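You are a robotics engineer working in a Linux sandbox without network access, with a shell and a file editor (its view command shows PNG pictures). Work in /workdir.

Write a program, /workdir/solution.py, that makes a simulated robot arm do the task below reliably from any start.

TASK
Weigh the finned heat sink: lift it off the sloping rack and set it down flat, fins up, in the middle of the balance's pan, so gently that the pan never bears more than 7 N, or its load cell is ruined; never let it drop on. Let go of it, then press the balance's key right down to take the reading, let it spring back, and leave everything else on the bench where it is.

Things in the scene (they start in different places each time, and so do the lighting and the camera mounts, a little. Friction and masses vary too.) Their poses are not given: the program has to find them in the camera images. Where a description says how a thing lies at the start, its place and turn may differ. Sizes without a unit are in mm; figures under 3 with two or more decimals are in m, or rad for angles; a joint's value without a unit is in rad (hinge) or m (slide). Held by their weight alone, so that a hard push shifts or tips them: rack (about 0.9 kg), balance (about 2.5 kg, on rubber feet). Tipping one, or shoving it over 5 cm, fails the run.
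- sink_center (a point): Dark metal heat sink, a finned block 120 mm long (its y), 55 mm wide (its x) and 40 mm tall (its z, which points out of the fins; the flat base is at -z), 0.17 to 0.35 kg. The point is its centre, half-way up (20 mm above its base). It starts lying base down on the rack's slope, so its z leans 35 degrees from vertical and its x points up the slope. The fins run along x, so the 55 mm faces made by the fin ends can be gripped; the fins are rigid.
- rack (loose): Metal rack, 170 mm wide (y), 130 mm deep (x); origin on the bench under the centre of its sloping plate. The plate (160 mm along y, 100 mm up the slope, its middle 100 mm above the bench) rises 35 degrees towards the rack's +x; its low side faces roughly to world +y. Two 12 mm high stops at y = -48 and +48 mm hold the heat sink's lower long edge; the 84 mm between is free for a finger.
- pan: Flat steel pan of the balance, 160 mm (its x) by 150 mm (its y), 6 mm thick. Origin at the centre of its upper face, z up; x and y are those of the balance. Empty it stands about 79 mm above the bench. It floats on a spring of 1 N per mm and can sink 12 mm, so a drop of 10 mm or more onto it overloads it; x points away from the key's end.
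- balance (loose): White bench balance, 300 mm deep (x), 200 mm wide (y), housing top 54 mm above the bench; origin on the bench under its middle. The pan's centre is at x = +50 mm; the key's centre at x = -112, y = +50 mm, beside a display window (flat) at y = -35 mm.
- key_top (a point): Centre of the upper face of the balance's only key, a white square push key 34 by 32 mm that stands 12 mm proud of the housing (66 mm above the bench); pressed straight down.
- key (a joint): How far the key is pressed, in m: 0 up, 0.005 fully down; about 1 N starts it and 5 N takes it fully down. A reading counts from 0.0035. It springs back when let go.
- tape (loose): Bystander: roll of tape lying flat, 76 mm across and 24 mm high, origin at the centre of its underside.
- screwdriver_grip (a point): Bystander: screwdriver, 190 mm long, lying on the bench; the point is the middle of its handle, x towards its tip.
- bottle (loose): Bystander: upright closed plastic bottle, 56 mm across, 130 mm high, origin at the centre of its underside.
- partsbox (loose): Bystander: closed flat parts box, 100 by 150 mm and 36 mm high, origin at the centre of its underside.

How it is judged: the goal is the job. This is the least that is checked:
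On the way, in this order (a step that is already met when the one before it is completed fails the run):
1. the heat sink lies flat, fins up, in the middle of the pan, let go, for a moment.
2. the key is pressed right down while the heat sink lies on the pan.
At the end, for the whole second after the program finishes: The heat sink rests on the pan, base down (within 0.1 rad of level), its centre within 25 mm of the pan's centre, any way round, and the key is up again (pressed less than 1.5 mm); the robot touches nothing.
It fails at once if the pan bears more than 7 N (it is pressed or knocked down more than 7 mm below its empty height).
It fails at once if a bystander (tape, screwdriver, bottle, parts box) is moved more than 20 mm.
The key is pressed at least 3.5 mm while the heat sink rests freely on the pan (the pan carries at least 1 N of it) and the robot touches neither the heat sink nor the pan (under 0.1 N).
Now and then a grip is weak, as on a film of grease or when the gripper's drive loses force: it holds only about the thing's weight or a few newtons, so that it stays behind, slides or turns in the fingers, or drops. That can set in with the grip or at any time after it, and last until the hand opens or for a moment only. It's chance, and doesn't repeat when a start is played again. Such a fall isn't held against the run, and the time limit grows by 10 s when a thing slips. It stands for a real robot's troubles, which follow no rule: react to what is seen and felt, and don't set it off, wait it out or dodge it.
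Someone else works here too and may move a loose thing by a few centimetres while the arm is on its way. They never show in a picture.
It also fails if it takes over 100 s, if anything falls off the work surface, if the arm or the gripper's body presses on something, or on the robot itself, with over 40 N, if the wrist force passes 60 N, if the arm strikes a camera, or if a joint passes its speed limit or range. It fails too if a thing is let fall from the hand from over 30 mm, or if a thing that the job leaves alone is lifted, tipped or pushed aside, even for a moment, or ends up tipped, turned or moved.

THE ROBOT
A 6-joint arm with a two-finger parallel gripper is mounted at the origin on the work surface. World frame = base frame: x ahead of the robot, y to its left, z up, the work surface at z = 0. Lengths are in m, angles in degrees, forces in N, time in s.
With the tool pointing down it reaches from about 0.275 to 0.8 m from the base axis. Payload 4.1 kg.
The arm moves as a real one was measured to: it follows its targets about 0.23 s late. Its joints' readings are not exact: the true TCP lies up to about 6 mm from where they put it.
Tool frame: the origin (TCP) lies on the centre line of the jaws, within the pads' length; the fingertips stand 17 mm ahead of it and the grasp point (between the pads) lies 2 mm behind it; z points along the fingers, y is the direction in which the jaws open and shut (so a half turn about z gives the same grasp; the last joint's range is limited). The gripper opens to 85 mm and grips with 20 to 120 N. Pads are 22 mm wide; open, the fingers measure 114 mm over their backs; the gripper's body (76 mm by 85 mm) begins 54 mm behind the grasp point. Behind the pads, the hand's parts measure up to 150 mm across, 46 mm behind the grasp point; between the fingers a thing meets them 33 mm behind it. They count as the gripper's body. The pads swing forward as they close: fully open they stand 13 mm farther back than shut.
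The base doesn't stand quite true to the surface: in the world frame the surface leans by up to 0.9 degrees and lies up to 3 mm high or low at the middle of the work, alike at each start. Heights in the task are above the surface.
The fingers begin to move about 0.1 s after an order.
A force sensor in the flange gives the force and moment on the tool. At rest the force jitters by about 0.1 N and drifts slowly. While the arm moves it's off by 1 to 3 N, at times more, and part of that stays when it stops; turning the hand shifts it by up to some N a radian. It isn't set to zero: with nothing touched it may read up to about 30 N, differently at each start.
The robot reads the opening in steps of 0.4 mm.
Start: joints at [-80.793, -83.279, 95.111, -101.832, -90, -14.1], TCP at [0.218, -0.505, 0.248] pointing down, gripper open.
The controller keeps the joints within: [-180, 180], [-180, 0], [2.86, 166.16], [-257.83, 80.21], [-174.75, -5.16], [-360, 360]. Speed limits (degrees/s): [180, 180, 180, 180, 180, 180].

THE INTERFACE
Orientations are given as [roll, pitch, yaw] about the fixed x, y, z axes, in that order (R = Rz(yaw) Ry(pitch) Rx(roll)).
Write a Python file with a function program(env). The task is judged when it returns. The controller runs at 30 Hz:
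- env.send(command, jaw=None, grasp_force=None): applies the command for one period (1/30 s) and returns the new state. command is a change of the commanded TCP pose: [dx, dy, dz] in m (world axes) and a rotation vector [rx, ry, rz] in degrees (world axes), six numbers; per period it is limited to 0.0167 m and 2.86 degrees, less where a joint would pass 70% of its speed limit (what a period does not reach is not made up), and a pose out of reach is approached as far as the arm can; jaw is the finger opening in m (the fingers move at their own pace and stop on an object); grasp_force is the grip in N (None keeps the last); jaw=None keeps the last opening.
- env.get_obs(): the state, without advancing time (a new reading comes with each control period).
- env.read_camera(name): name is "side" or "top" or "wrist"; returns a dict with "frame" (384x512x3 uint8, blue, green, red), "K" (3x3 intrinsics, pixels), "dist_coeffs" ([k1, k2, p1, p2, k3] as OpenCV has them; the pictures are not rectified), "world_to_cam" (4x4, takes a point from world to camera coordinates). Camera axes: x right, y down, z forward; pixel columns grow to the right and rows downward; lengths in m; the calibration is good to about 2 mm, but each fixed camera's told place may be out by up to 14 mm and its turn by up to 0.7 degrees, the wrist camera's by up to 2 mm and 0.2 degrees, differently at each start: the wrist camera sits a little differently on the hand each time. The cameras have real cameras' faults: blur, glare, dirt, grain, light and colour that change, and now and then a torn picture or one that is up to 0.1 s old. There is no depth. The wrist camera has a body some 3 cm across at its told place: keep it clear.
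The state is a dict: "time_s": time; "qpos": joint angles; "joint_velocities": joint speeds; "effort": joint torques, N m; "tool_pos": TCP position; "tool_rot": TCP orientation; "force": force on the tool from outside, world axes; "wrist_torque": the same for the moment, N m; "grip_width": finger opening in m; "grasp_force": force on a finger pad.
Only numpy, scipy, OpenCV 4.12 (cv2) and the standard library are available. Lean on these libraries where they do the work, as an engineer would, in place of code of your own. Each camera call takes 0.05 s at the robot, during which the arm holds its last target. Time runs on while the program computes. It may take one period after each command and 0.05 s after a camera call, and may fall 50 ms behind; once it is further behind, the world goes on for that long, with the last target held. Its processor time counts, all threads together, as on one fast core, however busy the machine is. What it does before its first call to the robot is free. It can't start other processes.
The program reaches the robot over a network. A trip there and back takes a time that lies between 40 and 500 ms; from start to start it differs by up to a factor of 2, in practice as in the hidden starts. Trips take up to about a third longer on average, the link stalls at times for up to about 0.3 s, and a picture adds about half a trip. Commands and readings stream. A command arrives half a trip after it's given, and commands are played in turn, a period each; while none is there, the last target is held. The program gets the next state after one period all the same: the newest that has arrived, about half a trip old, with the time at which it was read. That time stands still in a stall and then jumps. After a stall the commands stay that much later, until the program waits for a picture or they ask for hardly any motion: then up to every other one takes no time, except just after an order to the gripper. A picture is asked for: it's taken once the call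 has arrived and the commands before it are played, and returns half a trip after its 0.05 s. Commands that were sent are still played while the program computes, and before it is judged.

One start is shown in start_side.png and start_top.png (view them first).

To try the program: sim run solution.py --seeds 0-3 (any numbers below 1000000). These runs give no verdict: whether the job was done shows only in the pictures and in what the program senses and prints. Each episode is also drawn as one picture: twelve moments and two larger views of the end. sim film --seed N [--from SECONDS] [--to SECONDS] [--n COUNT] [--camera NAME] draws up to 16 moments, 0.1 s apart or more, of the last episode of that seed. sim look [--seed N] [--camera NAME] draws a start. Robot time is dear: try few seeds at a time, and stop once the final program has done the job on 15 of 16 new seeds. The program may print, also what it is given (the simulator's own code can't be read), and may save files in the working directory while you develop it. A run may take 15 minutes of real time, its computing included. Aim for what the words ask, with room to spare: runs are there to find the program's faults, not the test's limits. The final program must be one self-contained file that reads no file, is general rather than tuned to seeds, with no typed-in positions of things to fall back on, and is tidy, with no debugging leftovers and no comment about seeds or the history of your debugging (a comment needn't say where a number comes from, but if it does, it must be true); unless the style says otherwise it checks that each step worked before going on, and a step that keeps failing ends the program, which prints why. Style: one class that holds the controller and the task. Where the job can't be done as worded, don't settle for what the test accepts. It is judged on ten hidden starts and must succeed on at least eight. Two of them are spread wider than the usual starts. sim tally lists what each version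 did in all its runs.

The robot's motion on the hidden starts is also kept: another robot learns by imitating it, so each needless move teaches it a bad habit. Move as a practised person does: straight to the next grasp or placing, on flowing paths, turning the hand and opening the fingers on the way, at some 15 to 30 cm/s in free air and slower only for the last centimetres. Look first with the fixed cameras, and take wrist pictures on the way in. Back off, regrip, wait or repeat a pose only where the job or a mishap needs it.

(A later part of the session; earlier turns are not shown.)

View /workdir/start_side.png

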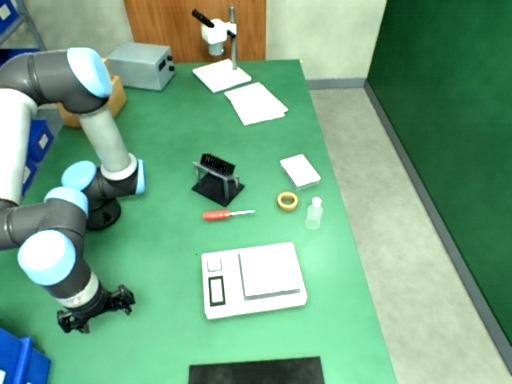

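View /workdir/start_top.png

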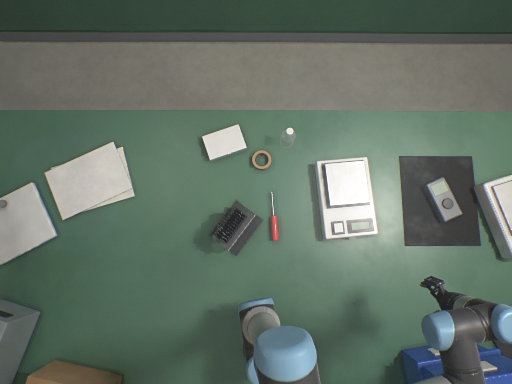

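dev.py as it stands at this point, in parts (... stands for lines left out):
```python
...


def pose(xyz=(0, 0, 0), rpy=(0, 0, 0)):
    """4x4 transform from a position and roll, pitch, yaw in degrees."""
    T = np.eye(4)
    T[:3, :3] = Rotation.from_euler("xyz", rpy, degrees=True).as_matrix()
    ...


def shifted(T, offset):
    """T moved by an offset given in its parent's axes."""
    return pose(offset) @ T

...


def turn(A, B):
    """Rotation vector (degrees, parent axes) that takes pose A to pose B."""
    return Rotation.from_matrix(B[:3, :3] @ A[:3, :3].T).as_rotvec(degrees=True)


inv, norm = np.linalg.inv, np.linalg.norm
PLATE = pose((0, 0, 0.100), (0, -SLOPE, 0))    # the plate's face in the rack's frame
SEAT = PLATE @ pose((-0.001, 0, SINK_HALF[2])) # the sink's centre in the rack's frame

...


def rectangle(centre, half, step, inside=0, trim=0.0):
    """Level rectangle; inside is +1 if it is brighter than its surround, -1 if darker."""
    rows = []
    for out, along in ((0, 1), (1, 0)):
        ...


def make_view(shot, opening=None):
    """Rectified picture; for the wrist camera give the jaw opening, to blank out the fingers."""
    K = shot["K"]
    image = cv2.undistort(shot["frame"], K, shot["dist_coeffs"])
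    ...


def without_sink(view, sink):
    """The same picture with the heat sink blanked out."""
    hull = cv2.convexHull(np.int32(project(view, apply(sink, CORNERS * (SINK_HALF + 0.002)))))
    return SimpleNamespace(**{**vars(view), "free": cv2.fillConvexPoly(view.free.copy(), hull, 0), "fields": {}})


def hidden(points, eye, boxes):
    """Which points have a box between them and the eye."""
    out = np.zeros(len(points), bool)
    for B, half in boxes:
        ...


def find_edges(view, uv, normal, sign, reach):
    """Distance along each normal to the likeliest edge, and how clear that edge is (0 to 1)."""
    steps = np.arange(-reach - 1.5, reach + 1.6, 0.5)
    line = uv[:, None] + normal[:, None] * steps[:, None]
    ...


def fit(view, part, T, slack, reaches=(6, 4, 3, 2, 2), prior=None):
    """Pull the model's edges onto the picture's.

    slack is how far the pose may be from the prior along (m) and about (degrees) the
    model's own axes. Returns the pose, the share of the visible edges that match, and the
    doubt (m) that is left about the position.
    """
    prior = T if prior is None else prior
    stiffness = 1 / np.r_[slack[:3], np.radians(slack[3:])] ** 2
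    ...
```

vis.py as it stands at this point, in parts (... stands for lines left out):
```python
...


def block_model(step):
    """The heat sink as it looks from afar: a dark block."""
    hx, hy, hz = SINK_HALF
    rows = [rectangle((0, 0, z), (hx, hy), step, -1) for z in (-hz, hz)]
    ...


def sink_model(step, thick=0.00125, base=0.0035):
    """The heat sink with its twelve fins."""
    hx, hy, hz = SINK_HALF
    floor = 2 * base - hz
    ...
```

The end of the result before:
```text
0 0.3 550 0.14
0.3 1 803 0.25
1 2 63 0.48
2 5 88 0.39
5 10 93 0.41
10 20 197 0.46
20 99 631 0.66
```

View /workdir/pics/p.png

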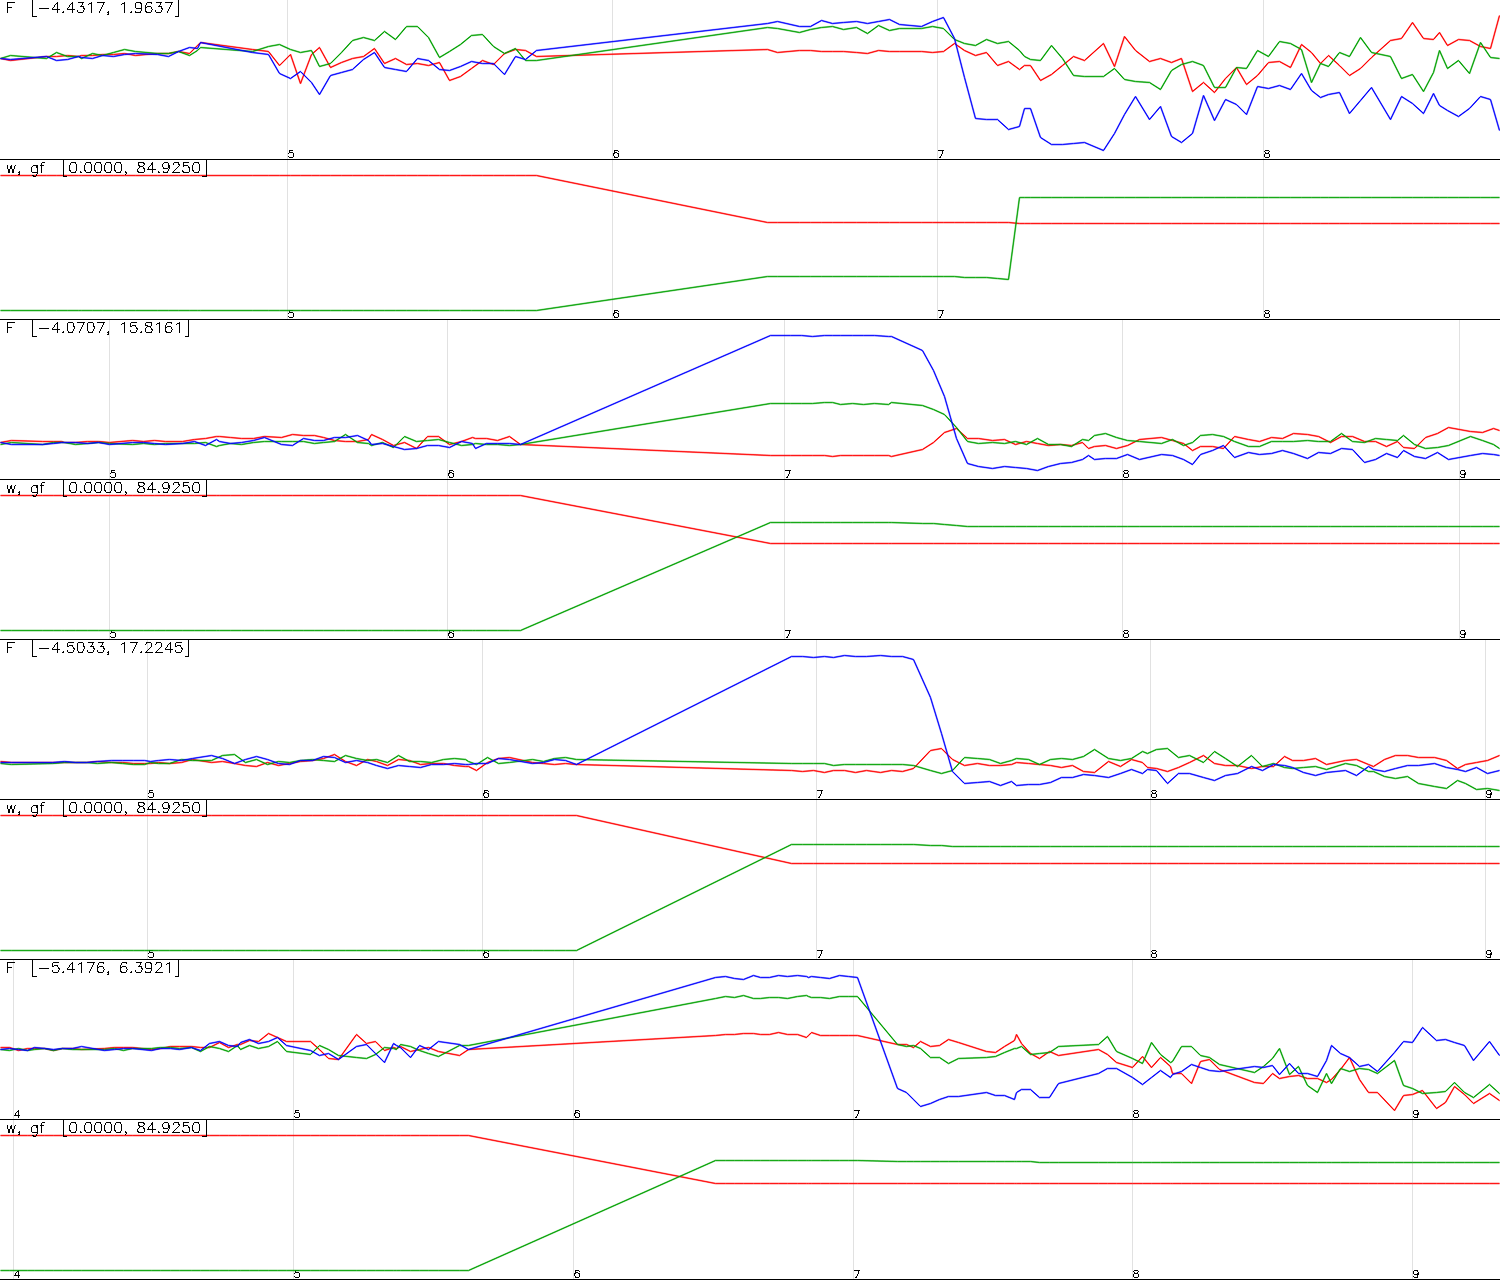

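```bash
cd /workdir; cat > solution.py <<'E'
"""Weigh the heat sink: take it off the rack, set it gently on the balance's pan, press the key.

Things are found by fitting edge models to the pictures: roughly with a fixed camera, then
closely with the wrist camera on the way in. The last millimetres onto the pan and the key are
steered by force, by fitting their known springs to the force felt against height.
"""
from types import SimpleNamespace

import cv2
import numpy as np
from numpy.lib.stride_tricks import sliding_window_view
from numpy.linalg import inv, norm
from scipy.interpolate import BPoly
from scipy.ndimage import gaussian_filter, maximum_filter
from scipy.spatial.transform import Rotation

cv2.setNumThreads(1)

# ---------------------------------------------------------------- geometry


def pose(xyz=(0, 0, 0), rpy=(0, 0, 0)):
    """4x4 transform from a position and roll, pitch, yaw in degrees."""
    T = np.eye(4)
    T[:3, :3] = Rotation.from_euler("xyz", rpy, degrees=True).as_matrix()
    T[:3, 3] = xyz
    return T


def apply(T, points):
    return np.asarray(points) @ T[:3, :3].T + T[:3, 3]


def shifted(T, offset):
    """T moved by an offset given in its parent's axes."""
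    T = T.copy()
    T[:3, 3] += offset
    return T


def turned(T, rotvec):
    """T turned on the spot by a rotation vector (degrees) given in its parent's axes."""
    T = T.copy()
    T[:3, :3] = Rotation.from_rotvec(rotvec, degrees=True).as_matrix() @ T[:3, :3]
    return T


def turn(A, B):
    """Rotation vector (degrees, parent axes) that takes pose A to pose B."""
    return Rotation.from_matrix(B[:3, :3] @ A[:3, :3].T).as_rotvec(degrees=True)


def lean(T):
    """Angle (degrees) between a pose's z axis and its parent's."""
    return np.degrees(np.arccos(np.clip(T[2, 2], -1, 1)))


def lowest(sink):
    """Height of the heat sink's lowest corner."""
    return apply(sink, CORNERS * SINK_HALF)[:, 2].min()


UP = np.array([0.0, 0.0, 1.0])
CORNERS = np.array([(x, y, z) for x in (-1, 1) for y in (-1, 1) for z in (-1, 1)])
DOWN = pose(rpy=(180, 0, 0))
HALF_TURN = pose(rpy=(0, 0, 180))

SINK_HALF = np.array([0.0275, 0.060, 0.020])
PLATE = pose((0, 0, 0.100), (0, -35, 0))        # the plate's face in the rack's frame
SEAT = PLATE @ pose((-0.001, 0, SINK_HALF[2]))  # the heat sink in the rack's frame
PAN = np.array([0.050, 0.0, 0.079])             # in the balance's frame
KEY = np.array([-0.112, 0.050, 0.066])
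HOUSING_TOP = 0.054

PERIOD = 1 / 30
OPEN = 0.085
GRIP_FORCE = 45
FINGERTIP = 0.017
CAMERA = pose((0.0657, -0.0095, -0.1273), (-15.075, 0.035, 89.986))  # as told, in the tool's frame
HOLD = pose((0, 0, 0.005), (180, 0, 90))        # the heat sink in the tool's frame, well gripped

PAN_SPRING = ([0, 0.03], [0, 30])               # depth (m) against force (N)
KEY_SPRING = ([0, 0.0002, 0.005, 0.009], [0, 1, 5, 100])
PAN_DEPTH = 0.0022                              # the pan then bears about the heat sink's weight
PAN_EARLY = 0.002                               # the pan is met this much above where it is seen

# ------------------------------------------------------------ shape models
# A model is a set of points on edges, plus the boxes that can hide them. A row holds a point,
# the edge's direction, and the direction to its brighter side (zero if that depends on the light).


def edge(a, b, step, bright=(0, 0, 0)):
    a, b = np.array(a, float), np.array(b, float)
    n = max(2, round(norm(b - a) / step))
    points = a + np.outer((np.arange(n) + 0.5) / n, b - a)
    return np.c_[points, np.tile(np.r_[(b - a) / norm(b - a), bright], (n, 1))]


def rectangle(centre, half, step, inside=0, trim=0.0):
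    """Level rectangle; inside is +1 if it is brighter than its surround, -1 if darker."""
    rows = []
    for out, along in ((0, 1), (1, 0)):
        for sign in (-1, 1):
            normal, run = sign * np.eye(3)[out], np.eye(3)[along] * (half[along] - trim)
            middle = np.array(centre) + normal * half[out]
            rows.append(edge(middle - run, middle + run, step, -inside * normal))
    return np.vstack(rows)


def model(rows, boxes=()):
    """A box is the pose of its centre and its half sizes."""
    return SimpleNamespace(rows=np.vstack(rows), boxes=list(boxes))


def placed(part, T):
    rows = np.c_[apply(T, part.rows[:, :3]), part.rows[:, 3:6] @ T[:3, :3].T, part.rows[:, 6:] @ T[:3, :3].T]
    return model([rows], [(T @ B, half) for B, half in part.boxes])


def block_model(step):
    """The heat sink as it looks from afar: a dark block."""
    hx, hy, hz = SINK_HALF
    rows = [rectangle((0, 0, z), (hx, hy), step, -1) for z in (-hz, hz)]
    rows += [edge((x, y, -hz), (x, y, hz), step) for x in (-hx, hx) for y in (-hy, hy)]
    return model(rows, [(pose(), SINK_HALF)])


def sink_model(step):
    """The heat sink with its twelve fins."""
    hx, hy, hz = SINK_HALF
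    half_fin, half_base = 0.0013, 0.0035
    floor = 2 * half_base - hz
    rows = [rectangle((0, 0, -hz), (hx, hy), step, -1)]
    boxes = [(pose((0, 0, half_base - hz)), (hx, hy, half_base))]
    fins = np.linspace(half_fin - hy, hy - half_fin, 12)
    for y in fins:
        boxes.append((pose((0, y, 0)), (hx, half_fin, hz)))
        for side in (-1, 1):
            face, x = y + side * half_fin, side * hx
            outer = abs(face) > hy - half_fin
            rows.append(edge((-hx, face, hz), (hx, face, hz), 2 * step, (0, 0 if outer else -side, 0)))
            rows += [edge((end, face, floor), (end, face, hz), 1.5 * step) for end in (-hx, hx)]
            rows.append(edge((x, y - half_fin / 2, hz), (x, y + half_fin / 2, hz), step, (side, 0, 0)))
            if y < fins[-1]:
                rows.append(edge((x, y + 0.002, floor), (x, y + 0.009, floor), step / 2, (side, 0, 0)))
    return model(rows, boxes)


def rack_model(step):
    """The rack with the heat sink on it."""
    plate = model([rectangle((0, 0, 0), (0.050, 0.080), step)], [(pose((0, 0, -0.003)), (0.050, 0.080, 0.003))])
    plate, block = placed(plate, PLATE), placed(block_model(0.8 * step), SEAT)
    foot = rectangle((0, 0, 0.004), (0.065, 0.085), step, -1)
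    return model([foot, plate.rows, block.rows], plate.boxes + block.boxes)


def balance_model(step):
    inlay, display = HOUSING_TOP + 0.002, (-0.112, -0.035)
    rows = [rectangle((0, 0, 0.052), (0.150, 0.100), step, 1, trim=0.012),
            rectangle((0, 0, 0.006), (0.150, 0.100), step, 1, trim=0.012),
            rectangle((*PAN[:2], inlay), (0.0873, 0.083), step, -1),
            rectangle(PAN, (0.080, 0.075), step),
            rectangle((*KEY[:2], inlay), (0.025, 0.024), step / 2, -1),
            rectangle(KEY, (0.017, 0.016), step / 2, 1),
            rectangle((*display, inlay), (0.0245, 0.0497), step / 2, -1),
            rectangle((*display, inlay + 0.0015), (0.0157, 0.0357), step / 2, 1)]
    boxes = [(pose((0, 0, 0.029)), (0.149, 0.099, 0.023)),
             (pose(PAN - 0.003 * UP), (0.080, 0.075, 0.003)),
             (pose(KEY - 0.006 * UP), (0.017, 0.016, 0.006))]
    return model(rows, boxes)


SINK, BLOCK = sink_model(0.004), block_model(0.005)
RACK, RACK_ROUGH = rack_model(0.005), rack_model(0.008)
BALANCE, BALANCE_ROUGH = balance_model(0.005), balance_model(0.014)
KEY_FACE = model([rectangle(KEY, (0.017, 0.016), 0.001, 1)])

# ------------------------------------------------------------------ vision


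def make_view(shot, opening=None):
    """Rectified picture; for the wrist camera give the jaw opening, to blank out the fingers."""
    image = cv2.undistort(shot["frame"], shot["K"], shot["dist_coeffs"])
    image = cv2.GaussianBlur(np.sqrt(image.astype(np.float32) / 255 + 0.02), (0, 0), 0.7)
    free = np.zeros(image.shape[:2], np.uint8)
    free[5:-5, 5:-5] = 1
    if opening is not None:
        left, right = 277 - 1230 * opening, 277 + 1230 * opening
        for finger in ([(left + 8, 224), (left - 30, 224), (left - 90, 270), (0, 285), (0, 340),
                        (left + 37, 340), (left + 10, 300)],
                       [(right - 8, 224), (right + 35, 224), (right + 95, 270), (512, 285), (512, 340),
                        (right + 5, 340), (right - 8, 290)]):
            cv2.fillPoly(free, [np.int32(finger)], 0)
        free[336:] = 0
    T = shot["world_to_cam"]
    return SimpleNamespace(image=image, free=free, K=shot["K"], T=T, eye=inv(T)[:3, 3])


def from_hand(view):
    """The same wrist picture, with poses counted in the tool's frame."""
    return SimpleNamespace(**{**vars(view), "T": inv(CAMERA), "eye": CAMERA[:3, 3]})


def without_sink(view, sink):
    """The same picture with the heat sink blanked out."""
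    hull = cv2.convexHull(np.int32(project(view, apply(sink, CORNERS * (SINK_HALF + 0.002)))))
    return SimpleNamespace(**{**vars(view), "free": cv2.fillConvexPoly(view.free.copy(), hull, 0)})


def project(view, points):
    p = apply(view.T, points) @ view.K.T
    return p[:, :2] / np.maximum(p[:, 2:], 1e-3)


def on_level(view, pixel, height):
    ray = view.T[:3, :3].T @ inv(view.K) @ np.r_[pixel, 1]
    return view.eye + ray * (height - view.eye[2]) / ray[2]


def hidden(points, eye, boxes):
    """Which points have a box between them and the eye."""
    out = np.zeros(len(points), bool)
    for B, half in boxes:
        start = B[:3, :3].T @ (points - B[:3, 3]).T
        ray = B[:3, :3].T @ (eye - points).T + 1e-12
        reach = (np.array(half)[:, None] - 1e-4) * np.sign(ray)
        enter, leave = ((-reach - start) / ray).max(0), ((reach - start) / ray).min(0)
        out |= (enter < leave) & (leave > 0) & (enter < 1)
    return out


def outline(view, part, T, clip=True):
    """The model's visible edge points: place, pixel, pixel normal and sign of the contrast."""
    world = placed(part, T)
    rows = world.rows[~hidden(world.rows[:, :3], view.eye, world.boxes)]
    points = rows[:, :3]
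    uv = project(view, points)
    along = project(view, points + 1e-3 * rows[:, 3:6]) - uv
    length = norm(along, axis=1) + 1e-9
    normal = along[:, ::-1] * (1, -1) / length[:, None]
    sign = np.sign(((project(view, points + 1e-3 * rows[:, 6:]) - uv) * normal).sum(1).round(6))
    keep = length > 0.15 * np.median(length)
    if clip:
        u, v = np.clip(uv, 0, np.array(view.free.shape[::-1]) - 1).astype(int).T
        keep &= view.free[v, u] > 0
    return points[keep], uv[keep], normal[keep], sign[keep]


def spots(view, height, size, bright, count):
    """Places within reach, at this height, where a patch stands out most from its surround."""
    cell = 0.008
    x, y = np.meshgrid(np.arange(0.10, 0.95, cell), np.arange(-0.75, 0.75, cell), indexing="ij")
    points = np.dstack([x, y, np.full_like(x, height)])
    uv = np.float32(project(view, points.reshape(-1, 3))).reshape(*x.shape, 2)
    seen = cv2.remap(view.free, uv, None, cv2.INTER_NEAREST) > 0
    colour = cv2.remap(view.image, uv, None, cv2.INTER_LINEAR, borderMode=cv2.BORDER_REPLICATE)
    level = colour.min(2) if bright else -np.log(colour.max(2))
    level[~seen] = np.median(level[seen])
    contrast = gaussian_filter(level, 0.3 * size / cell) - gaussian_filter(level, size / cell)
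    peak = (contrast == maximum_filter(contrast, int(size / cell))) & seen & (x > 0.2) & (np.hypot(x, y) < 0.85)
    return points[peak][np.argsort(-contrast[peak])[:count]]


def edge_field(view, shrink):
    """Per pixel: the doubled-angle direction of the edge, and the direction of brightening."""
    image = cv2.resize(view.image, None, fx=1 / shrink, fy=1 / shrink, interpolation=cv2.INTER_AREA)
    gx, gy = cv2.Sobel(image, -1, 1, 0, scale=1 / 8), cv2.Sobel(image, -1, 0, 1, scale=1 / 8)
    xx, yy, xy, x, y = (cv2.transform(a, np.full((1, 3), 1 / 3)) for a in (gx * gx, gy * gy, gx * gy, gx, gy))
    energy = xx + yy + 0.02 ** 2
    field = np.dstack([(xx - yy) / energy, 2 * xy / energy, x / np.sqrt(energy), y / np.sqrt(energy)])
    field *= view.free[::shrink, ::shrink, None]
    return cv2.GaussianBlur(field, (0, 0), 0.8).transpose(2, 0, 1)


def search(view, part, guesses, radius, shrink):
    """Slide each guessed pose up to radius pixels over the picture; returns the poses, best first."""
    r = int(radius / shrink)
    field = np.pad(edge_field(view, shrink), ((0, 0), (2 * r, 2 * r), (2 * r, 2 * r)))
    windows = sliding_window_view(field, (2 * r + 1, 2 * r + 1), axis=(1, 2))
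    found = []
    for T in guesses:
        points, uv, n, sign = outline(view, part, T, clip=False)
        at = np.rint((uv + 0.5) / shrink - 0.5).astype(int) + r
        keep = ((at >= 0) & (at < windows.shape[2:0:-1])).all(1)
        if keep.sum() < 20:
            continue
        wanted = np.float32(np.c_[n[:, 0] ** 2 - n[:, 1] ** 2, 2 * n[:, 0] * n[:, 1], 0.5 * n * sign[:, None]])
        scores = sum(np.tensordot(wanted[keep, c], windows[c][at[keep, 1], at[keep, 0]], 1) for c in range(4))
        _, score, _, best = cv2.minMaxLoc(scores)
        middle = points[keep].mean(0)
        pixel = project(view, middle[None])[0] + (np.array(best) - r) * shrink
        found.append((score / len(at), shifted(T, on_level(view, pixel, middle[2]) - middle)))
    return [T for _, T in sorted(found, key=lambda f: -f[0])]


def find_edges(view, uv, normal, sign, reach):
    """Distance along each normal to the likeliest edge, and how clear that edge is (0 to 1)."""
    steps = np.arange(-reach - 1.5, reach + 1.6, 0.5)
    line = uv[:, None] + normal[:, None] * steps[:, None]
    along = 1.5 * normal[:, None, ::-1] * (1, -1)
    profile = sum(cv2.remap(view.image, np.float32(line + k * along), None, cv2.INTER_LINEAR) for k in (-1, 0, 1))
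    slope = (profile[:, 2:] - profile[:, :-2]) / 3
    strength = norm(slope, axis=2) / np.sqrt(3)
    strength[slope.sum(2) * sign[:, None] < 0] *= 0.1
    before, here, after = strength[:, :-2], strength[:, 1:-1], strength[:, 2:]
    steps = steps[2:-2]
    clarity = here ** 2 / (here ** 2 + 0.012 ** 2) * ((here >= before) & (here > after))
    i = np.arange(len(uv)), (np.sqrt(here) * clarity * np.exp(-(steps / reach) ** 2)).argmax(1)
    bend = np.minimum(before[i] - 2 * here[i] + after[i], -1e-9)
    return steps[i[1]] + np.clip(0.25 * (before[i] - after[i]) / bend, -0.25, 0.25), clarity[i]


def no_match(T):
    return SimpleNamespace(pose=T, share=0.0, evidence=-np.inf, doubt=np.inf)


def fit(view, part, start, slack, reaches=(6, 4, 3, 2, 2)):
    """Pull the model's edges onto the picture's.

    slack says how far the pose may be from start along (m) and about (degrees) the model's own
    axes. The result holds the pose, the share of the visible edges that match, the evidence
    (matches beyond those of chance) and the doubt (m) that is left about the position.
    """
    T, stiffness = start, 1 / np.r_[slack[:3], np.radians(slack[3:])] ** 2
    for reach in reaches:
        points, uv, normal, sign = outline(view, part, T)
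        if len(uv) < 30:
            return no_match(start)
        miss, clarity = find_edges(view, uv, normal, sign, reach)
        local = apply(inv(T), points)
        motions = list(np.eye(3)) + [np.cross(axis, local) for axis in np.eye(3)]
        J = np.stack([((project(view, apply(T, local + 1e-5 * m)) - uv) * normal).sum(1) / 1e-5 for m in motions], 1)
        back = inv(T) @ start
        pull = stiffness * np.r_[back[:3, 3], Rotation.from_matrix(back[:3, :3]).as_rotvec()]
        step = np.zeros(6)
        for _ in range(4):
            weight = 0.1 * clarity / (1 + ((miss - J @ step) / (0.35 * reach)) ** 2)
            spread = inv(J.T * weight @ J + np.diag(stiffness))
            step = spread @ (J.T @ (weight * miss) + pull)
        T = T @ turned(pose(step[:3]), np.degrees(step[3:]))
    match = clarity * (np.abs(miss - J @ step) < 1.2)
    return SimpleNamespace(pose=T, share=match.mean(), evidence=(match - 0.3).sum(),
                           doubt=np.sqrt(spread.diagonal()[:3].max()))


def best_of(fits, otherwise):
    return max(fits, key=lambda f: f.evidence, default=no_match(otherwise))


def distinct(poses, count):
    """The first few poses that differ from each other."""
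    kept = []
    for T in poses:
        if all(norm(T[:3, 3] - S[:3, 3]) > 0.005 or norm(turn(S, T)) > 7 for S in kept):
            kept.append(T)
            if len(kept) == count:
                break
    return kept


def locate(view, part, rough, guesses, radius, shrink, slack, tries=2):
    """Search round the guesses with the rough model, refine the best few finds, keep the best."""
    starts = distinct(search(view, rough, guesses, radius, shrink), tries)
    reaches = (2 * shrink + 1, shrink + 2, 3, 2, 2)
    return best_of([fit(view, part, T, slack, reaches) for T in starts], guesses[0])


def nearby(T, yaws, offsets=(0,)):
    """Guesses round a pose: shifted along its x and y, and turned about its z."""
    return [T @ pose((x, y, 0), (0, 0, yaw)) for yaw in yaws for x in offsets for y in offsets]


# ------------------------------------------------------------------- robot


class Weigher:
    """The arm's controller and the weighing task."""

    def __init__(self, env):
        self.env = env
        self.obs = env.get_obs()
        self.target = self.measured()
        self.jaw = OPEN
        self.rack = self.balance = None   # world poses, as last seen
        self.sink = None                  # world pose of the heat sink while it is not held
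        self.held = None                  # its pose in the tool's frame while it is

    def run(self):
        self.survey()
        for _ in range(6):
            if self.on_pan() and self.check_pan():
                break
            if lean(self.sink) > 50:
                self.tip_upright()
            elif self.pick_up() and self.carry() and self.set_down():
                continue
            self.find_sink()
        else:
            raise RuntimeError("the heat sink could not be brought onto the pan")
        if not any(self.press_key() for _ in range(3)):
            raise RuntimeError("the key did not go right down and spring back")

    # ---- motion

    def measured(self):
        return pose(self.obs["tool_pos"], self.obs["tool_rot"])

    def step(self, T):
        command = np.r_[T[:3, 3] - self.target[:3, 3], turn(self.target, T)]
        self.obs = self.env.send(command, jaw=self.jaw, grasp_force=GRIP_FORCE)
        self.target = T

    def wait(self, seconds, until=None):
        """Hold still; returns whether the condition came true in time."""
        for _ in range(round(seconds / PERIOD)):
            self.step(self.target)
            if until and until():
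                return True
        return False

    def move(self, goal, via=(), speed=0.28, gently=None, turning=(0.0, 1.0), stop=None):
        """Sweep to goal along a Bezier curve shaped by the via points; False if stop() cut it short.

        gently is (length, speed) of a slow last stretch; turning is the part of the way on which
        the hand turns.
        """
        start, u, accel, turn_rate = self.target, np.linspace(0, 1, 300), 0.6, 65.0
        path = BPoly(np.array([start[:3, 3], *via, goal[:3, 3]])[:, None], [0, 1])(u)
        spin = turn(start, goal)
        phase = np.clip((u - turning[0]) / (turning[1] - turning[0]), 0, 1)
        phase = phase ** 2 * (3 - 2 * phase)
        ds = np.maximum(norm(np.diff(path, axis=0), axis=1), np.diff(phase) * norm(spin) * speed / turn_rate) + 1e-9
        done = np.cumsum(ds) - ds / 2
        left = ds.sum() - done
        v = np.minimum(speed, np.sqrt(2 * accel * np.minimum(done, left)))
        if gently:
            v = np.minimum(v, np.sqrt(gently[1] ** 2 + 2 * accel * np.maximum(left - gently[0], 0)))
        times = np.r_[0, np.cumsum(ds / v)]
        for t in np.linspace(0, times[-1], int(times[-1] / PERIOD) + 2)[1:]:
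            T = turned(start, spin * np.interp(t, times, phase))
            T[:3, 3] = [np.interp(t, times, axis) for axis in path.T]
            self.step(T)
            if stop and stop():
                return False
        return True

    def travel(self, goal):
        """Move through free air, arching over what stands on the bench if the way is long."""
        a, b = self.target[:3, 3], goal[:3, 3]
        arch = min(0.3 * norm((b - a)[:2]), 0.07)
        via = 0.25 * a + 0.75 * b
        via[2] = max(via[2], b[2] + arch)
        via[0] = max(via[0], 0.40) if a[1] * b[1] < 0 else via[0]
        self.move(goal, [via])

    def back_out(self, distance=0.07):
        self.move(self.target @ pose((0, 0, -distance)), speed=0.2)

    def look(self, settle=0.4):
        """Wrist picture, once the lagging arm has nearly caught up."""
        self.wait(settle)
        shot = self.env.read_camera("wrist")
        self.obs = self.env.get_obs()
        if norm(self.obs["tool_pos"] - self.target[:3, 3]) > 0.004 and norm(self.obs["joint_velocities"]) < 1:
            self.target = self.measured()  # the target was out of reach
        return make_view(shot, self.obs["grip_width"])

    def reach_in(self, grasp):
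        """Slide the open fingers down round the heat sink; backs out if they bump into something."""
        rest = self.obs["force"]
        if self.move(grasp, [apply(grasp, (0, 0, -0.06))], speed=0.16, gently=(0.012, 0.05), turning=(0, 0.7),
                     stop=lambda: norm(self.obs["force"] - rest) > 12):
            return True
        print("the fingers bumped into something")
        self.back_out()
        return False

    def grip(self, width):
        """Shut the fingers on a thing of this width; a grip that feels weak is taken again."""
        opening = self.jaw
        for _ in range(3):
            self.jaw = 0.0
            self.wait(2.0, until=lambda: self.obs["grasp_force"] > 0.4 * GRIP_FORCE
                      or self.obs["grip_width"] < width - 0.008)
            around = abs(self.obs["grip_width"] - width) < 0.005
            if around and self.obs["grasp_force"] > 0.2 * GRIP_FORCE:
                return True
            print("the grip is weak" if around else "the fingers did not close on the heat sink")
            self.let_go(opening)
            if not around:
                break
        self.back_out()
        return False

    def let_go(self, opening=OPEN):
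        self.jaw = opening
        if not self.wait(2.5, until=lambda: self.obs["grip_width"] > opening - 0.024 and self.obs["grasp_force"] < 1):
            raise RuntimeError("the gripper does not open")

    def slipped(self):
        return self.obs["grip_width"] < 0.048

    def press(self, start, via, spring, expected, depth, done, speed, stop=None):
        """Go to start, then creep down onto a sprung surface; returns whether done(sunk, load) came true.

        The height at which the surface is met is estimated afresh each period, from the expected
        height and all readings so far. Readings come late, so the target is never put more than
        depth(load) under that estimate.
        """
        heights = expected + np.arange(-0.025, 0.020, 0.0001)
        doubt = 4 * np.log1p(((heights - expected) / 0.003) ** 2)
        readings = {}

        def record():
            noise = 0.3 + 0.3 * min(norm(self.obs["joint_velocities"]), 8.0)
            readings[self.obs["time_s"]] = (self.obs["tool_pos"][2], self.obs["force"][2], noise ** -2)
            return stop is not None and stop()

        record()
        if not self.move(start, via, speed=0.22, gently=(0.004, 0.025), turning=(0, 0.8), stop=record):
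            return False
        for _ in range(round(9 / PERIOD)):
            z, force, weight = np.array(list(readings.values())).T
            weight[z > expected + 0.022] *= 0.1  # the sensor's zero wanders as the arm moves
            rest = force - np.interp(heights[:, None] - z, *spring)
            zero = rest @ weight / weight.sum()
            best = ((rest - zero[:, None]) ** 2 @ weight + doubt).argmin()
            load = force[-3:].mean() - zero[best]
            if done(heights[best] - z[-1], load):
                self.move(shifted(self.target, UP * max(0.0, heights[best] - depth(load) - self.target[2, 3])))
                print('  contact-expected %.1f sunk %.1f load %.1f peak %.1f' % ((heights[best]-expected)*1e3,(heights[best]-z[-1])*1e3,load,(force-zero[best])[z<expected+.006].max()))  # DEV
                return True
            if best == 0:
                break
            change = heights[best] - depth(load) - self.target[2, 3]
            self.step(shifted(self.target, UP * np.clip(change, -speed * PERIOD, 0.03 * PERIOD)))
            if record():
                break
        return False

    # ---- seeing

    def survey(self):
        """Find the balance and the loaded rack with the fixed cameras."""
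        level = (0.05, 0.05, 1e-4, 0.01, 0.01, 10)
        for camera in ("top", "side", "top", "side"):
            view = make_view(self.env.read_camera(camera))
            if self.balance is None:
                guesses = [pose((x, y, 0), (0, 0, yaw)) for x, y, _ in spots(view, 0.06, 0.2, True, 2)
                           for yaw in range(-48, 49, 6)]
                found = locate(view, BALANCE_ROUGH, BALANCE_ROUGH, guesses, 28, 2, level, tries=1)
                print('  survey bal %.2f' % found.share, fmt(found.pose))  # DEV
                self.balance = found.pose if found.share > 0.55 else None
            if self.rack is None:
                guesses = [pose((x, y, 0), (0, 0, yaw)) for x, y, _ in spots(view, 0.12, 0.08, False, 3)
                           for yaw in range(-178, -20, 8)]
                found = locate(view, RACK_ROUGH, RACK_ROUGH, guesses, 15, 1, level)
                print('  survey rack %.2f' % found.share, fmt(found.pose))  # DEV
                self.rack = found.pose if found.share > 0.42 else None
            if self.balance is not None and self.rack is not None:
                self.sink = self.rack @ SEAT
                return
        raise RuntimeError("the %s is not to be seen" % ("rack" if self.rack is None else "balance"))

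    def see_sink(self, view):
        """Correct the pose of the resting heat sink from a close picture."""
        slack = (0.004, 0.005, 0.004, 0.7, 0.7, 2)
        found = no_match(self.sink)
        if norm(self.sink[:3, 3] - (self.rack @ SEAT)[:3, 3]) < 0.03:
            rack = locate(view, RACK, RACK_ROUGH, nearby(self.rack, range(-12, 13, 4)), 108, 3,
                          (0.05, 0.05, 0.005, 0.7, 0.7, 10))
            print('  rack %.2f' % rack.share, fmt(rack.pose))  # DEV
            if rack.share > 0.3:
                self.rack, self.sink = rack.pose, rack.pose @ SEAT
                found = best_of([fit(view, SINK, self.sink @ pose((0, y, 0)), slack, (4, 3, 2, 2))
                                 for y in (-0.004, 0, 0.004)], self.sink)
        if found.share < 0.45:
            wide = locate(view, SINK, SINK, nearby(self.sink, range(-30, 31, 5)), 72, 2,
                          (0.02, 0.02, 0.005, 3, 3, 6), tries=4)
            found = best_of([found, wide], self.sink)
        print('  sink %.2f' % found.share, fmt(found.pose))  # DEV
        if found.share > 0.4:
            self.sink = found.pose
        return found.share > 0.4

    def see_held(self, view):
        """Measure how the heat sink sits in the fingers; it may have slid or turned between the pads."""
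        view, slack = from_hand(view), (0.002, 0.006, 0.006, 3, 0.4, 0.4)
        found = fit(view, SINK, self.held, slack, (9, 6, 4, 3, 2, 2))
        if found.share < 0.6:
            guesses = [shifted(HOLD, z * UP) @ pose(rpy=(tilt, 0, 0))
                       for z in (-0.005, 0.003, 0.011, 0.019, 0.027) for tilt in range(-60, 61, 6)]
            found = best_of([found, locate(view, SINK, SINK, guesses, 48, 2, slack, tries=6)], self.held)
        print('  held %.2f' % found.share, fmt(found.pose))  # DEV
        if found.share > 0.42:
            self.held = found.pose
        return found.share > 0.42

    def see_balance(self, view):
        """Correct the balance's pose from a close picture; someone may have moved it."""
        found = locate(view, BALANCE, BALANCE_ROUGH, nearby(self.balance, (-4, 0, 4), (-0.04, 0, 0.04)), 48, 3,
                       (0.05, 0.05, 0.008, 0.6, 0.6, 10), tries=3)
        print('  balance %.2f doubt %.1f' % (found.share, found.doubt * 1e3), fmt(found.pose))  # DEV
        sure = found.share > 0.45 and found.doubt < 0.003
        if sure:
            self.balance = found.pose
        return sure

    def resting_poses(self, x, y):
        """Ways in which the heat sink could lie near (x, y), on whatever is there."""
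        grounds = [pose((x, y, self.balance[2, 3]))]
        bx, by, _ = apply(inv(self.balance), (x, y, 0))
        if abs(bx) < 0.17 and abs(by) < 0.12:
            grounds += [shifted(grounds[0], z * UP) for z in (HOUSING_TOP, PAN[2] - PAN_DEPTH)]
        if norm(self.rack[:2, 3] - (x, y)) < 0.1:
            grounds.append(self.rack @ PLATE)
        faces = [pose(SINK_HALF[2] * UP), pose(SINK_HALF[0] * UP, (0, 90, 0)), pose(SINK_HALF[1] * UP, (90, 0, 0))]
        return [T @ face for ground in grounds for T in nearby(ground, range(0, 180, 10)) for face in faces]

    def find_sink(self):
        """Look for the heat sink where it was lost, then wherever the top camera shows something dark."""
        self.jaw = OPEN
        flips = [pose(), pose(rpy=(180, 0, 0))]
        places = [self.sink[:2, 3]]
        for tried, (x, y) in enumerate(places):
            outward = np.degrees(np.arctan2(y, x))
            self.travel(pose((x, y, 0.26), (180, 0, np.clip(self.yaw(), outward - 45, outward + 45))))
            view = self.look()
            starts = [T for spot in spots(view, 0.04, 0.07, False, 3)
                      for T in distinct(search(view, BLOCK, self.resting_poses(*spot[:2]), 45, 3), 3)]
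            found = best_of([fit(view, SINK, T @ flip, (0.02, 0.02, 0.02, 8, 8, 8), (6, 4, 3, 2, 2))
                             for T in starts for flip in flips], self.sink)
            print('  find %.2f %.0f' % (found.share, found.evidence), fmt(found.pose))  # DEV
            if found.share > 0.45:
                self.sink = found.pose
                return
            if tried == 0:
                top = make_view(self.env.read_camera("top"))
                places += sorted(spots(top, 0.04, 0.07, False, 4)[:, :2], key=lambda p: norm(p - (x, y)))
        raise RuntimeError("the heat sink is not to be found")

    def yaw(self):
        return np.degrees(np.arctan2(self.target[1, 0], self.target[0, 0]))

    # ---- the task's steps

    def facing_out(self, grasp):
        """Of a grasp and its half turn, the one with the camera away from the robot."""
        return max(grasp, grasp @ HALF_TURN, key=lambda T: T[0, 0] + T[:2, 0] @ T[:2, 3])

    def pick_up(self):
        """Grip the heat sink across its fin ends, square to its base."""
        for _ in range(3):
            self.travel(self.facing_out(self.sink @ inv(HOLD)) @ pose((0, 0, -0.09)))
            if self.see_sink(self.look()):
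                break
        else:
            print("the heat sink is not where it was")
            return False
        self.held = HOLD
        return self.reach_in(self.facing_out(self.sink @ inv(HOLD))) and self.grip(2 * SINK_HALF[0])

    def over_pan(self, gap, ahead=0.0):
        """Tool pose that holds the heat sink level, its base this far above the pan."""
        return self.balance @ pose(PAN + (ahead, 0, gap + SINK_HALF[2]), (0, 0, -90)) @ inv(self.held)

    def carry(self):
        """Lift the heat sink, swing it over the pan and measure both there."""
        goal = self.over_pan(0.05, ahead=0.015)
        a, b = self.target[:3, 3], goal[:3, 3]
        rise, middle = a.copy(), (a + b) / 2
        rise[2], middle[2] = 0.22, 0.25 if norm((b - a)[:2]) > 0.1 else b[2]
        arrived = self.move(goal, [rise, middle, b + 0.04 * UP], turning=(0.12, 0.95), stop=self.slipped)
        for _ in range(3):
            if not arrived:
                break
            view = self.look(0.5)
            if self.slipped():
                break
            if self.see_held(view):
                if self.see_balance(without_sink(view, inv(view.T) @ inv(CAMERA) @ self.held)):
                    return True
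                arrived = self.move(shifted(self.target, 0.04 * UP), stop=self.slipped)
        else:
            raise RuntimeError("the heat sink or the balance cannot be made out from above the pan")
        return self.lost()

    def lost(self):
        print("the heat sink slipped out of the fingers")
        self.sink = self.measured() @ self.held
        return False

    def set_down(self):
        """Lower the heat sink until the pan bears about its weight, then let go."""
        touch = self.over_pan(PAN_EARLY)
        if not self.press(shifted(touch, 0.0035 * UP), [touch[:3, 3] + 0.03 * UP], PAN_SPRING, touch[2, 3],
                          depth=lambda load: PAN_DEPTH, speed=0.005, stop=self.slipped,
                          done=lambda sunk, load: sunk > PAN_DEPTH - 0.0008 and load > 1.0):
            if self.slipped():
                self.let_go()
                self.back_out()
                return self.lost()
            raise RuntimeError("the pan was not felt where it was seen")
        self.sink = self.target @ self.held
        self.let_go()
        return True

    def on_pan(self):
        sink = inv(self.balance) @ self.sink
        return norm(sink[:2, 3] - PAN[:2]) < 0.02 and abs(lowest(sink) - PAN[2]) < 0.012 and lean(sink) < 5

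    def check_pan(self):
        """On the way to the key, see that the heat sink lies right and where the key is."""
        self.move(self.balance @ pose((-0.05, 0.03, 0.175)) @ DOWN, [apply(self.target, (0, 0, -0.07))],
                  turning=(0.2, 1))
        for _ in range(3):
            view = self.look()
            before = inv(self.balance) @ self.sink
            if self.see_balance(without_sink(view, self.sink)):
                self.sink = self.balance @ before
                if self.see_sink(view):
                    print('  on pan', fmt(inv(self.balance) @ self.sink))  # DEV
                    return self.on_pan()
        return False

    def press_key(self):
        """Press the key with the shut fingers until its stop is felt; see it come up again."""
        self.jaw = 0.0
        touch = self.balance @ pose(KEY + FINGERTIP * UP) @ DOWN
        above = touch[:3, 3] + UP * min(0.08, self.target[2, 3] - touch[2, 3])
        bottomed = self.press(shifted(touch, 0.003 * UP), [above], KEY_SPRING, touch[2, 3],
                              depth=lambda load: 0.0056 if load > 1.3 else 0.0038, speed=0.008,
                              done=lambda sunk, load: sunk > 0.0047 and load > 6.5)
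        self.move(shifted(touch, 0.05 * UP), speed=0.2)
        for _ in range(2):
            view = self.look()
            if self.see_balance(without_sink(view, self.sink)):
                key = fit(view, KEY_FACE, self.balance, (3e-4, 3e-4, 0.01, 0.01, 0.01, 0.01))
                print('  key', key.share, fmt(inv(self.balance) @ key.pose))  # DEV
                return bottomed and (inv(self.balance) @ key.pose)[2, 3] > -0.003
        return bottomed

    def tip_upright(self):
        """Lean a heat sink that fell on the wrong face past its tipping point, towards its base."""
        print("the heat sink lies on the wrong face")
        upright = np.abs(self.sink[2, :3]).argmax()   # which of its axes stands up: 0 side, 1 end, 2 fins down
        across = 2 if upright == 0 else 0
        width = 2 * SINK_HALF[across]

        def grasp():
            x, y = self.sink[:2, across]
            top = self.sink[:3, 3] + UP * (SINK_HALF[upright] - 0.008)
            return self.facing_out(pose(top, (180, 0, np.degrees(np.arctan2(y, x)) + 90)))

        self.jaw = width + 0.028
        self.travel(grasp() @ pose((0, 0, -0.08)))
        if not (self.see_sink(self.look()) and self.reach_in(grasp()) and self.grip(width)):
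            return
        held = inv(self.target) @ self.sink
        if upright == 2:
            axis = self.sink[:3, 1] * np.sign(np.cross(self.sink[:3, 1], UP) @ self.free_side())
        else:
            axis = np.cross(self.sink[:3, 2], UP)
        leaning = turned(self.sink, axis / norm(axis) * (50, 60, 62)[upright])
        leaning[2, 3] += lowest(self.sink) - lowest(leaning) + (0.004, 0.004, 0.012)[upright]
        goal = leaning @ inv(held)
        self.move(goal, [self.target[:3, 3] + 0.04 * UP, goal[:3, 3] + 0.03 * UP], speed=0.15, turning=(0.1, 0.9))
        self.let_go(width + 0.028)
        self.back_out(0.08)
        self.move(shifted(self.target, 0.08 * UP))
        self.sink = leaning

    def free_side(self):
        """Level direction from the heat sink away from the rack and the balance."""
        away = [(self.sink[:3, 3] - T[:3, 3]) * (1, 1, 0) for T in (self.rack, self.balance)]
        return sum(d / norm(d) ** 3 for d in away)


def program(env):
    try:
        Weigher(env).run()
    except RuntimeError as reason:
        print("stopped:", reason)
    else:
        print("the heat sink is on the pan and the reading is taken")
E
mv solution.py src.py; cat > r.sh <<'E'
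cat src.py tail.py $2 > dev.py; sim run dev.py --seeds $1 | grep -v "drawn, picture" | sed 's/peaks (forces smoothed over 0.04 s; joint_speed as a share of its limit)://; /printed:/d'
E
bash r.sh 0-3
```

```text
seed 0: ran (21.57 s, 0.8 s of it while the program computed)
   {'wrist_N': 10.5, 'joint_speed': 0.23}
      survey bal 0.96 [557.6 201.7   0.    0.    0.    4.8]
      survey rack 0.73 [ 530.2 -321.9    0.    -0.    -0.  -126.3]
      rack 0.46 [ 523.4 -327.     0.4    0.4   -0.2 -125.1]
      sink 0.67 [ 533.3 -313.7  120.1    0.   -35.2 -125.2]
      held 0.79 [  1.3   0.8   1.3 179.5  -0.   90.1]
      balance 0.57 doubt 1.6 [548.5 198.5   4.5   0.   -0.1   5.7]
      contact-expected 3.3 sunk 1.6 load 1.6 peak 1.8
      balance 0.85 doubt 0.7 [548.1 199.2   4.6   0.3   0.2   5.4]
      sink 0.72 [598.7 204.2 102.6  -0.2   0.1 -84.3]
      on pan [ 50.6   0.8  98.2  -0.   -0.3 -89.7]
      contact-expected -0.1 sunk 5.1 load 6.7 peak 6.9
      balance 0.80 doubt 1.1 [548.7 199.6   6.    0.4   0.    5.4]
      key 0.6519291246017466 [ 0.1  0.  -1.4 -0.   0.  -0. ]
    the heat sink is on the pan and the reading is taken
    FILE runs/6406331613.pkl
seed 1: ran (21.25 s, 1.43 s of it while the program computed)
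   {'wrist_N': 26.58, 'joint_speed': 0.29}
      survey bal 0.94 [ 597.5 -146.4   -0.     0.     0.    -2.2]
      survey rack 0.68 [511.3 138.3   0.   -0.   -0.  -88.6]
      rack 0.52 [522.3 121.2   1.3   0.1  -0.8 -88. ]
      sink 0.87 [523.9 138.5 120.   -0.  -35.8 -87.7]
      held 0.82 [ -0.4  -1.5   6.  179.8  -0.1  89.9]
      balance 0.53 doubt 0.9 [ 614.2 -166.2    5.3   -0.1    0.    -1.8]
      contact-expected 1.3 sunk 1.5 load 1.5 peak 1.7
      balance 0.85 doubt 0.6 [ 608.1 -165.9    5.    -0.     0.3   -2. ]
      sink 0.71 [ 664.5 -167.2  104.6   -0.    -0.6  -91.8]
      on pan [ 55.9   0.6  99.9   0.3  -0.6 -89.8]
      contact-expected 0.4 sunk 5.1 load 6.6 peak 7.4
      balance 0.88 doubt 1.1 [ 608.7 -165.9    6.2   -0.3    0.1   -2. ]
      key 0.9434792120113293 [-0.1  0.2  3.1 -0.  -0.  -0. ]
    the heat sink is on the pan and the reading is taken
    FILE runs/6404717513.pkl
seed 2: ran (21.58 s, 1.14 s of it while the program computed)
   {'wrist_N': 11.83, 'joint_speed': 0.22}; upsets: ['balance was moved 19 mm at 8.9 s']
      survey bal 0.97 [578.4 215.2   0.    0.   -0.  -10.4]
      survey rack 0.89 [ 624.2 -188.     0.     0.    -0.  -100.5]
      rack 0.56 [ 612.  -192.2    3.1    0.    -0.6 -101.2]
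      sink 0.83 [ 614.7 -176.3  121.4   -0.2  -35.6 -100.7]
      held 0.72 [   0.3    0.2    4.3 -179.8    0.    90. ]
      balance 0.78 doubt 0.9 [582.7 202.2   3.1  -0.2  -0.3 -10. ]
      contact-expected 1.5 sunk 1.6 load 1.6 peak 2.0
      balance 0.84 doubt 0.7 [582.1 202.3   3.3  -0.2   0.  -10.1]
      sink 0.58 [ 631.9  193.4  102.1   -0.1   -0.9 -100.1]
      on pan [ 50.6  -0.3  98.8  -0.1  -0.7 -90. ]
      contact-expected 1.9 sunk 5.1 load 7.5 peak 8.7
      balance 0.89 doubt 1.1 [582.6 202.5   4.9  -0.2  -0.  -10.1]
      key 0.9698728608602403 [ 0.   0.2  0.4 -0.   0.  -0. ]
    the heat sink is on the pan and the reading is taken
    FILE runs/6403940655.pkl
seed 3: ran (15.6 s, 0.82 s of it while the program computed)
   {'wrist_N': 15.86, 'joint_speed': 0.29}; upsets: ['balance was moved 25 mm at 3.1 s']
      survey bal 0.98 [ 553.2 -168.7    0.    -0.    -0.    -7.7]
      survey rack 0.72 [ 476.4  108.     0.    -0.    -0.  -103.4]
      rack 0.61 [ 478.3  118.1    3.9    0.3   -0.2 -102.5]
      sink 0.82 [ 478.9  131.4  120.1   -0.   -35.1 -102.8]
      held 0.90 [ -0.1  -0.    4.  179.8  -0.   90.1]
      balance 0.84 doubt 6.3 [ 540.9 -137.5    2.3   -0.    -0.4   -7.6]
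      held 0.93 [  0.   -0.    3.9 179.9  -0.   90.1]
      balance 0.88 doubt 6.7 [ 540.9 -137.5    1.1   -0.1   -0.3   -7.6]
      held 0.90 [   0.1   -0.     4.  -179.8   -0.1   90.1]
      balance 0.85 doubt 6.9 [ 541.  -137.3    0.1   -0.1   -0.3   -7.5]
    stopped: the heat sink or the balance cannot be made out from above the pan
    FILE runs/6393577361.pkl
4 run
```

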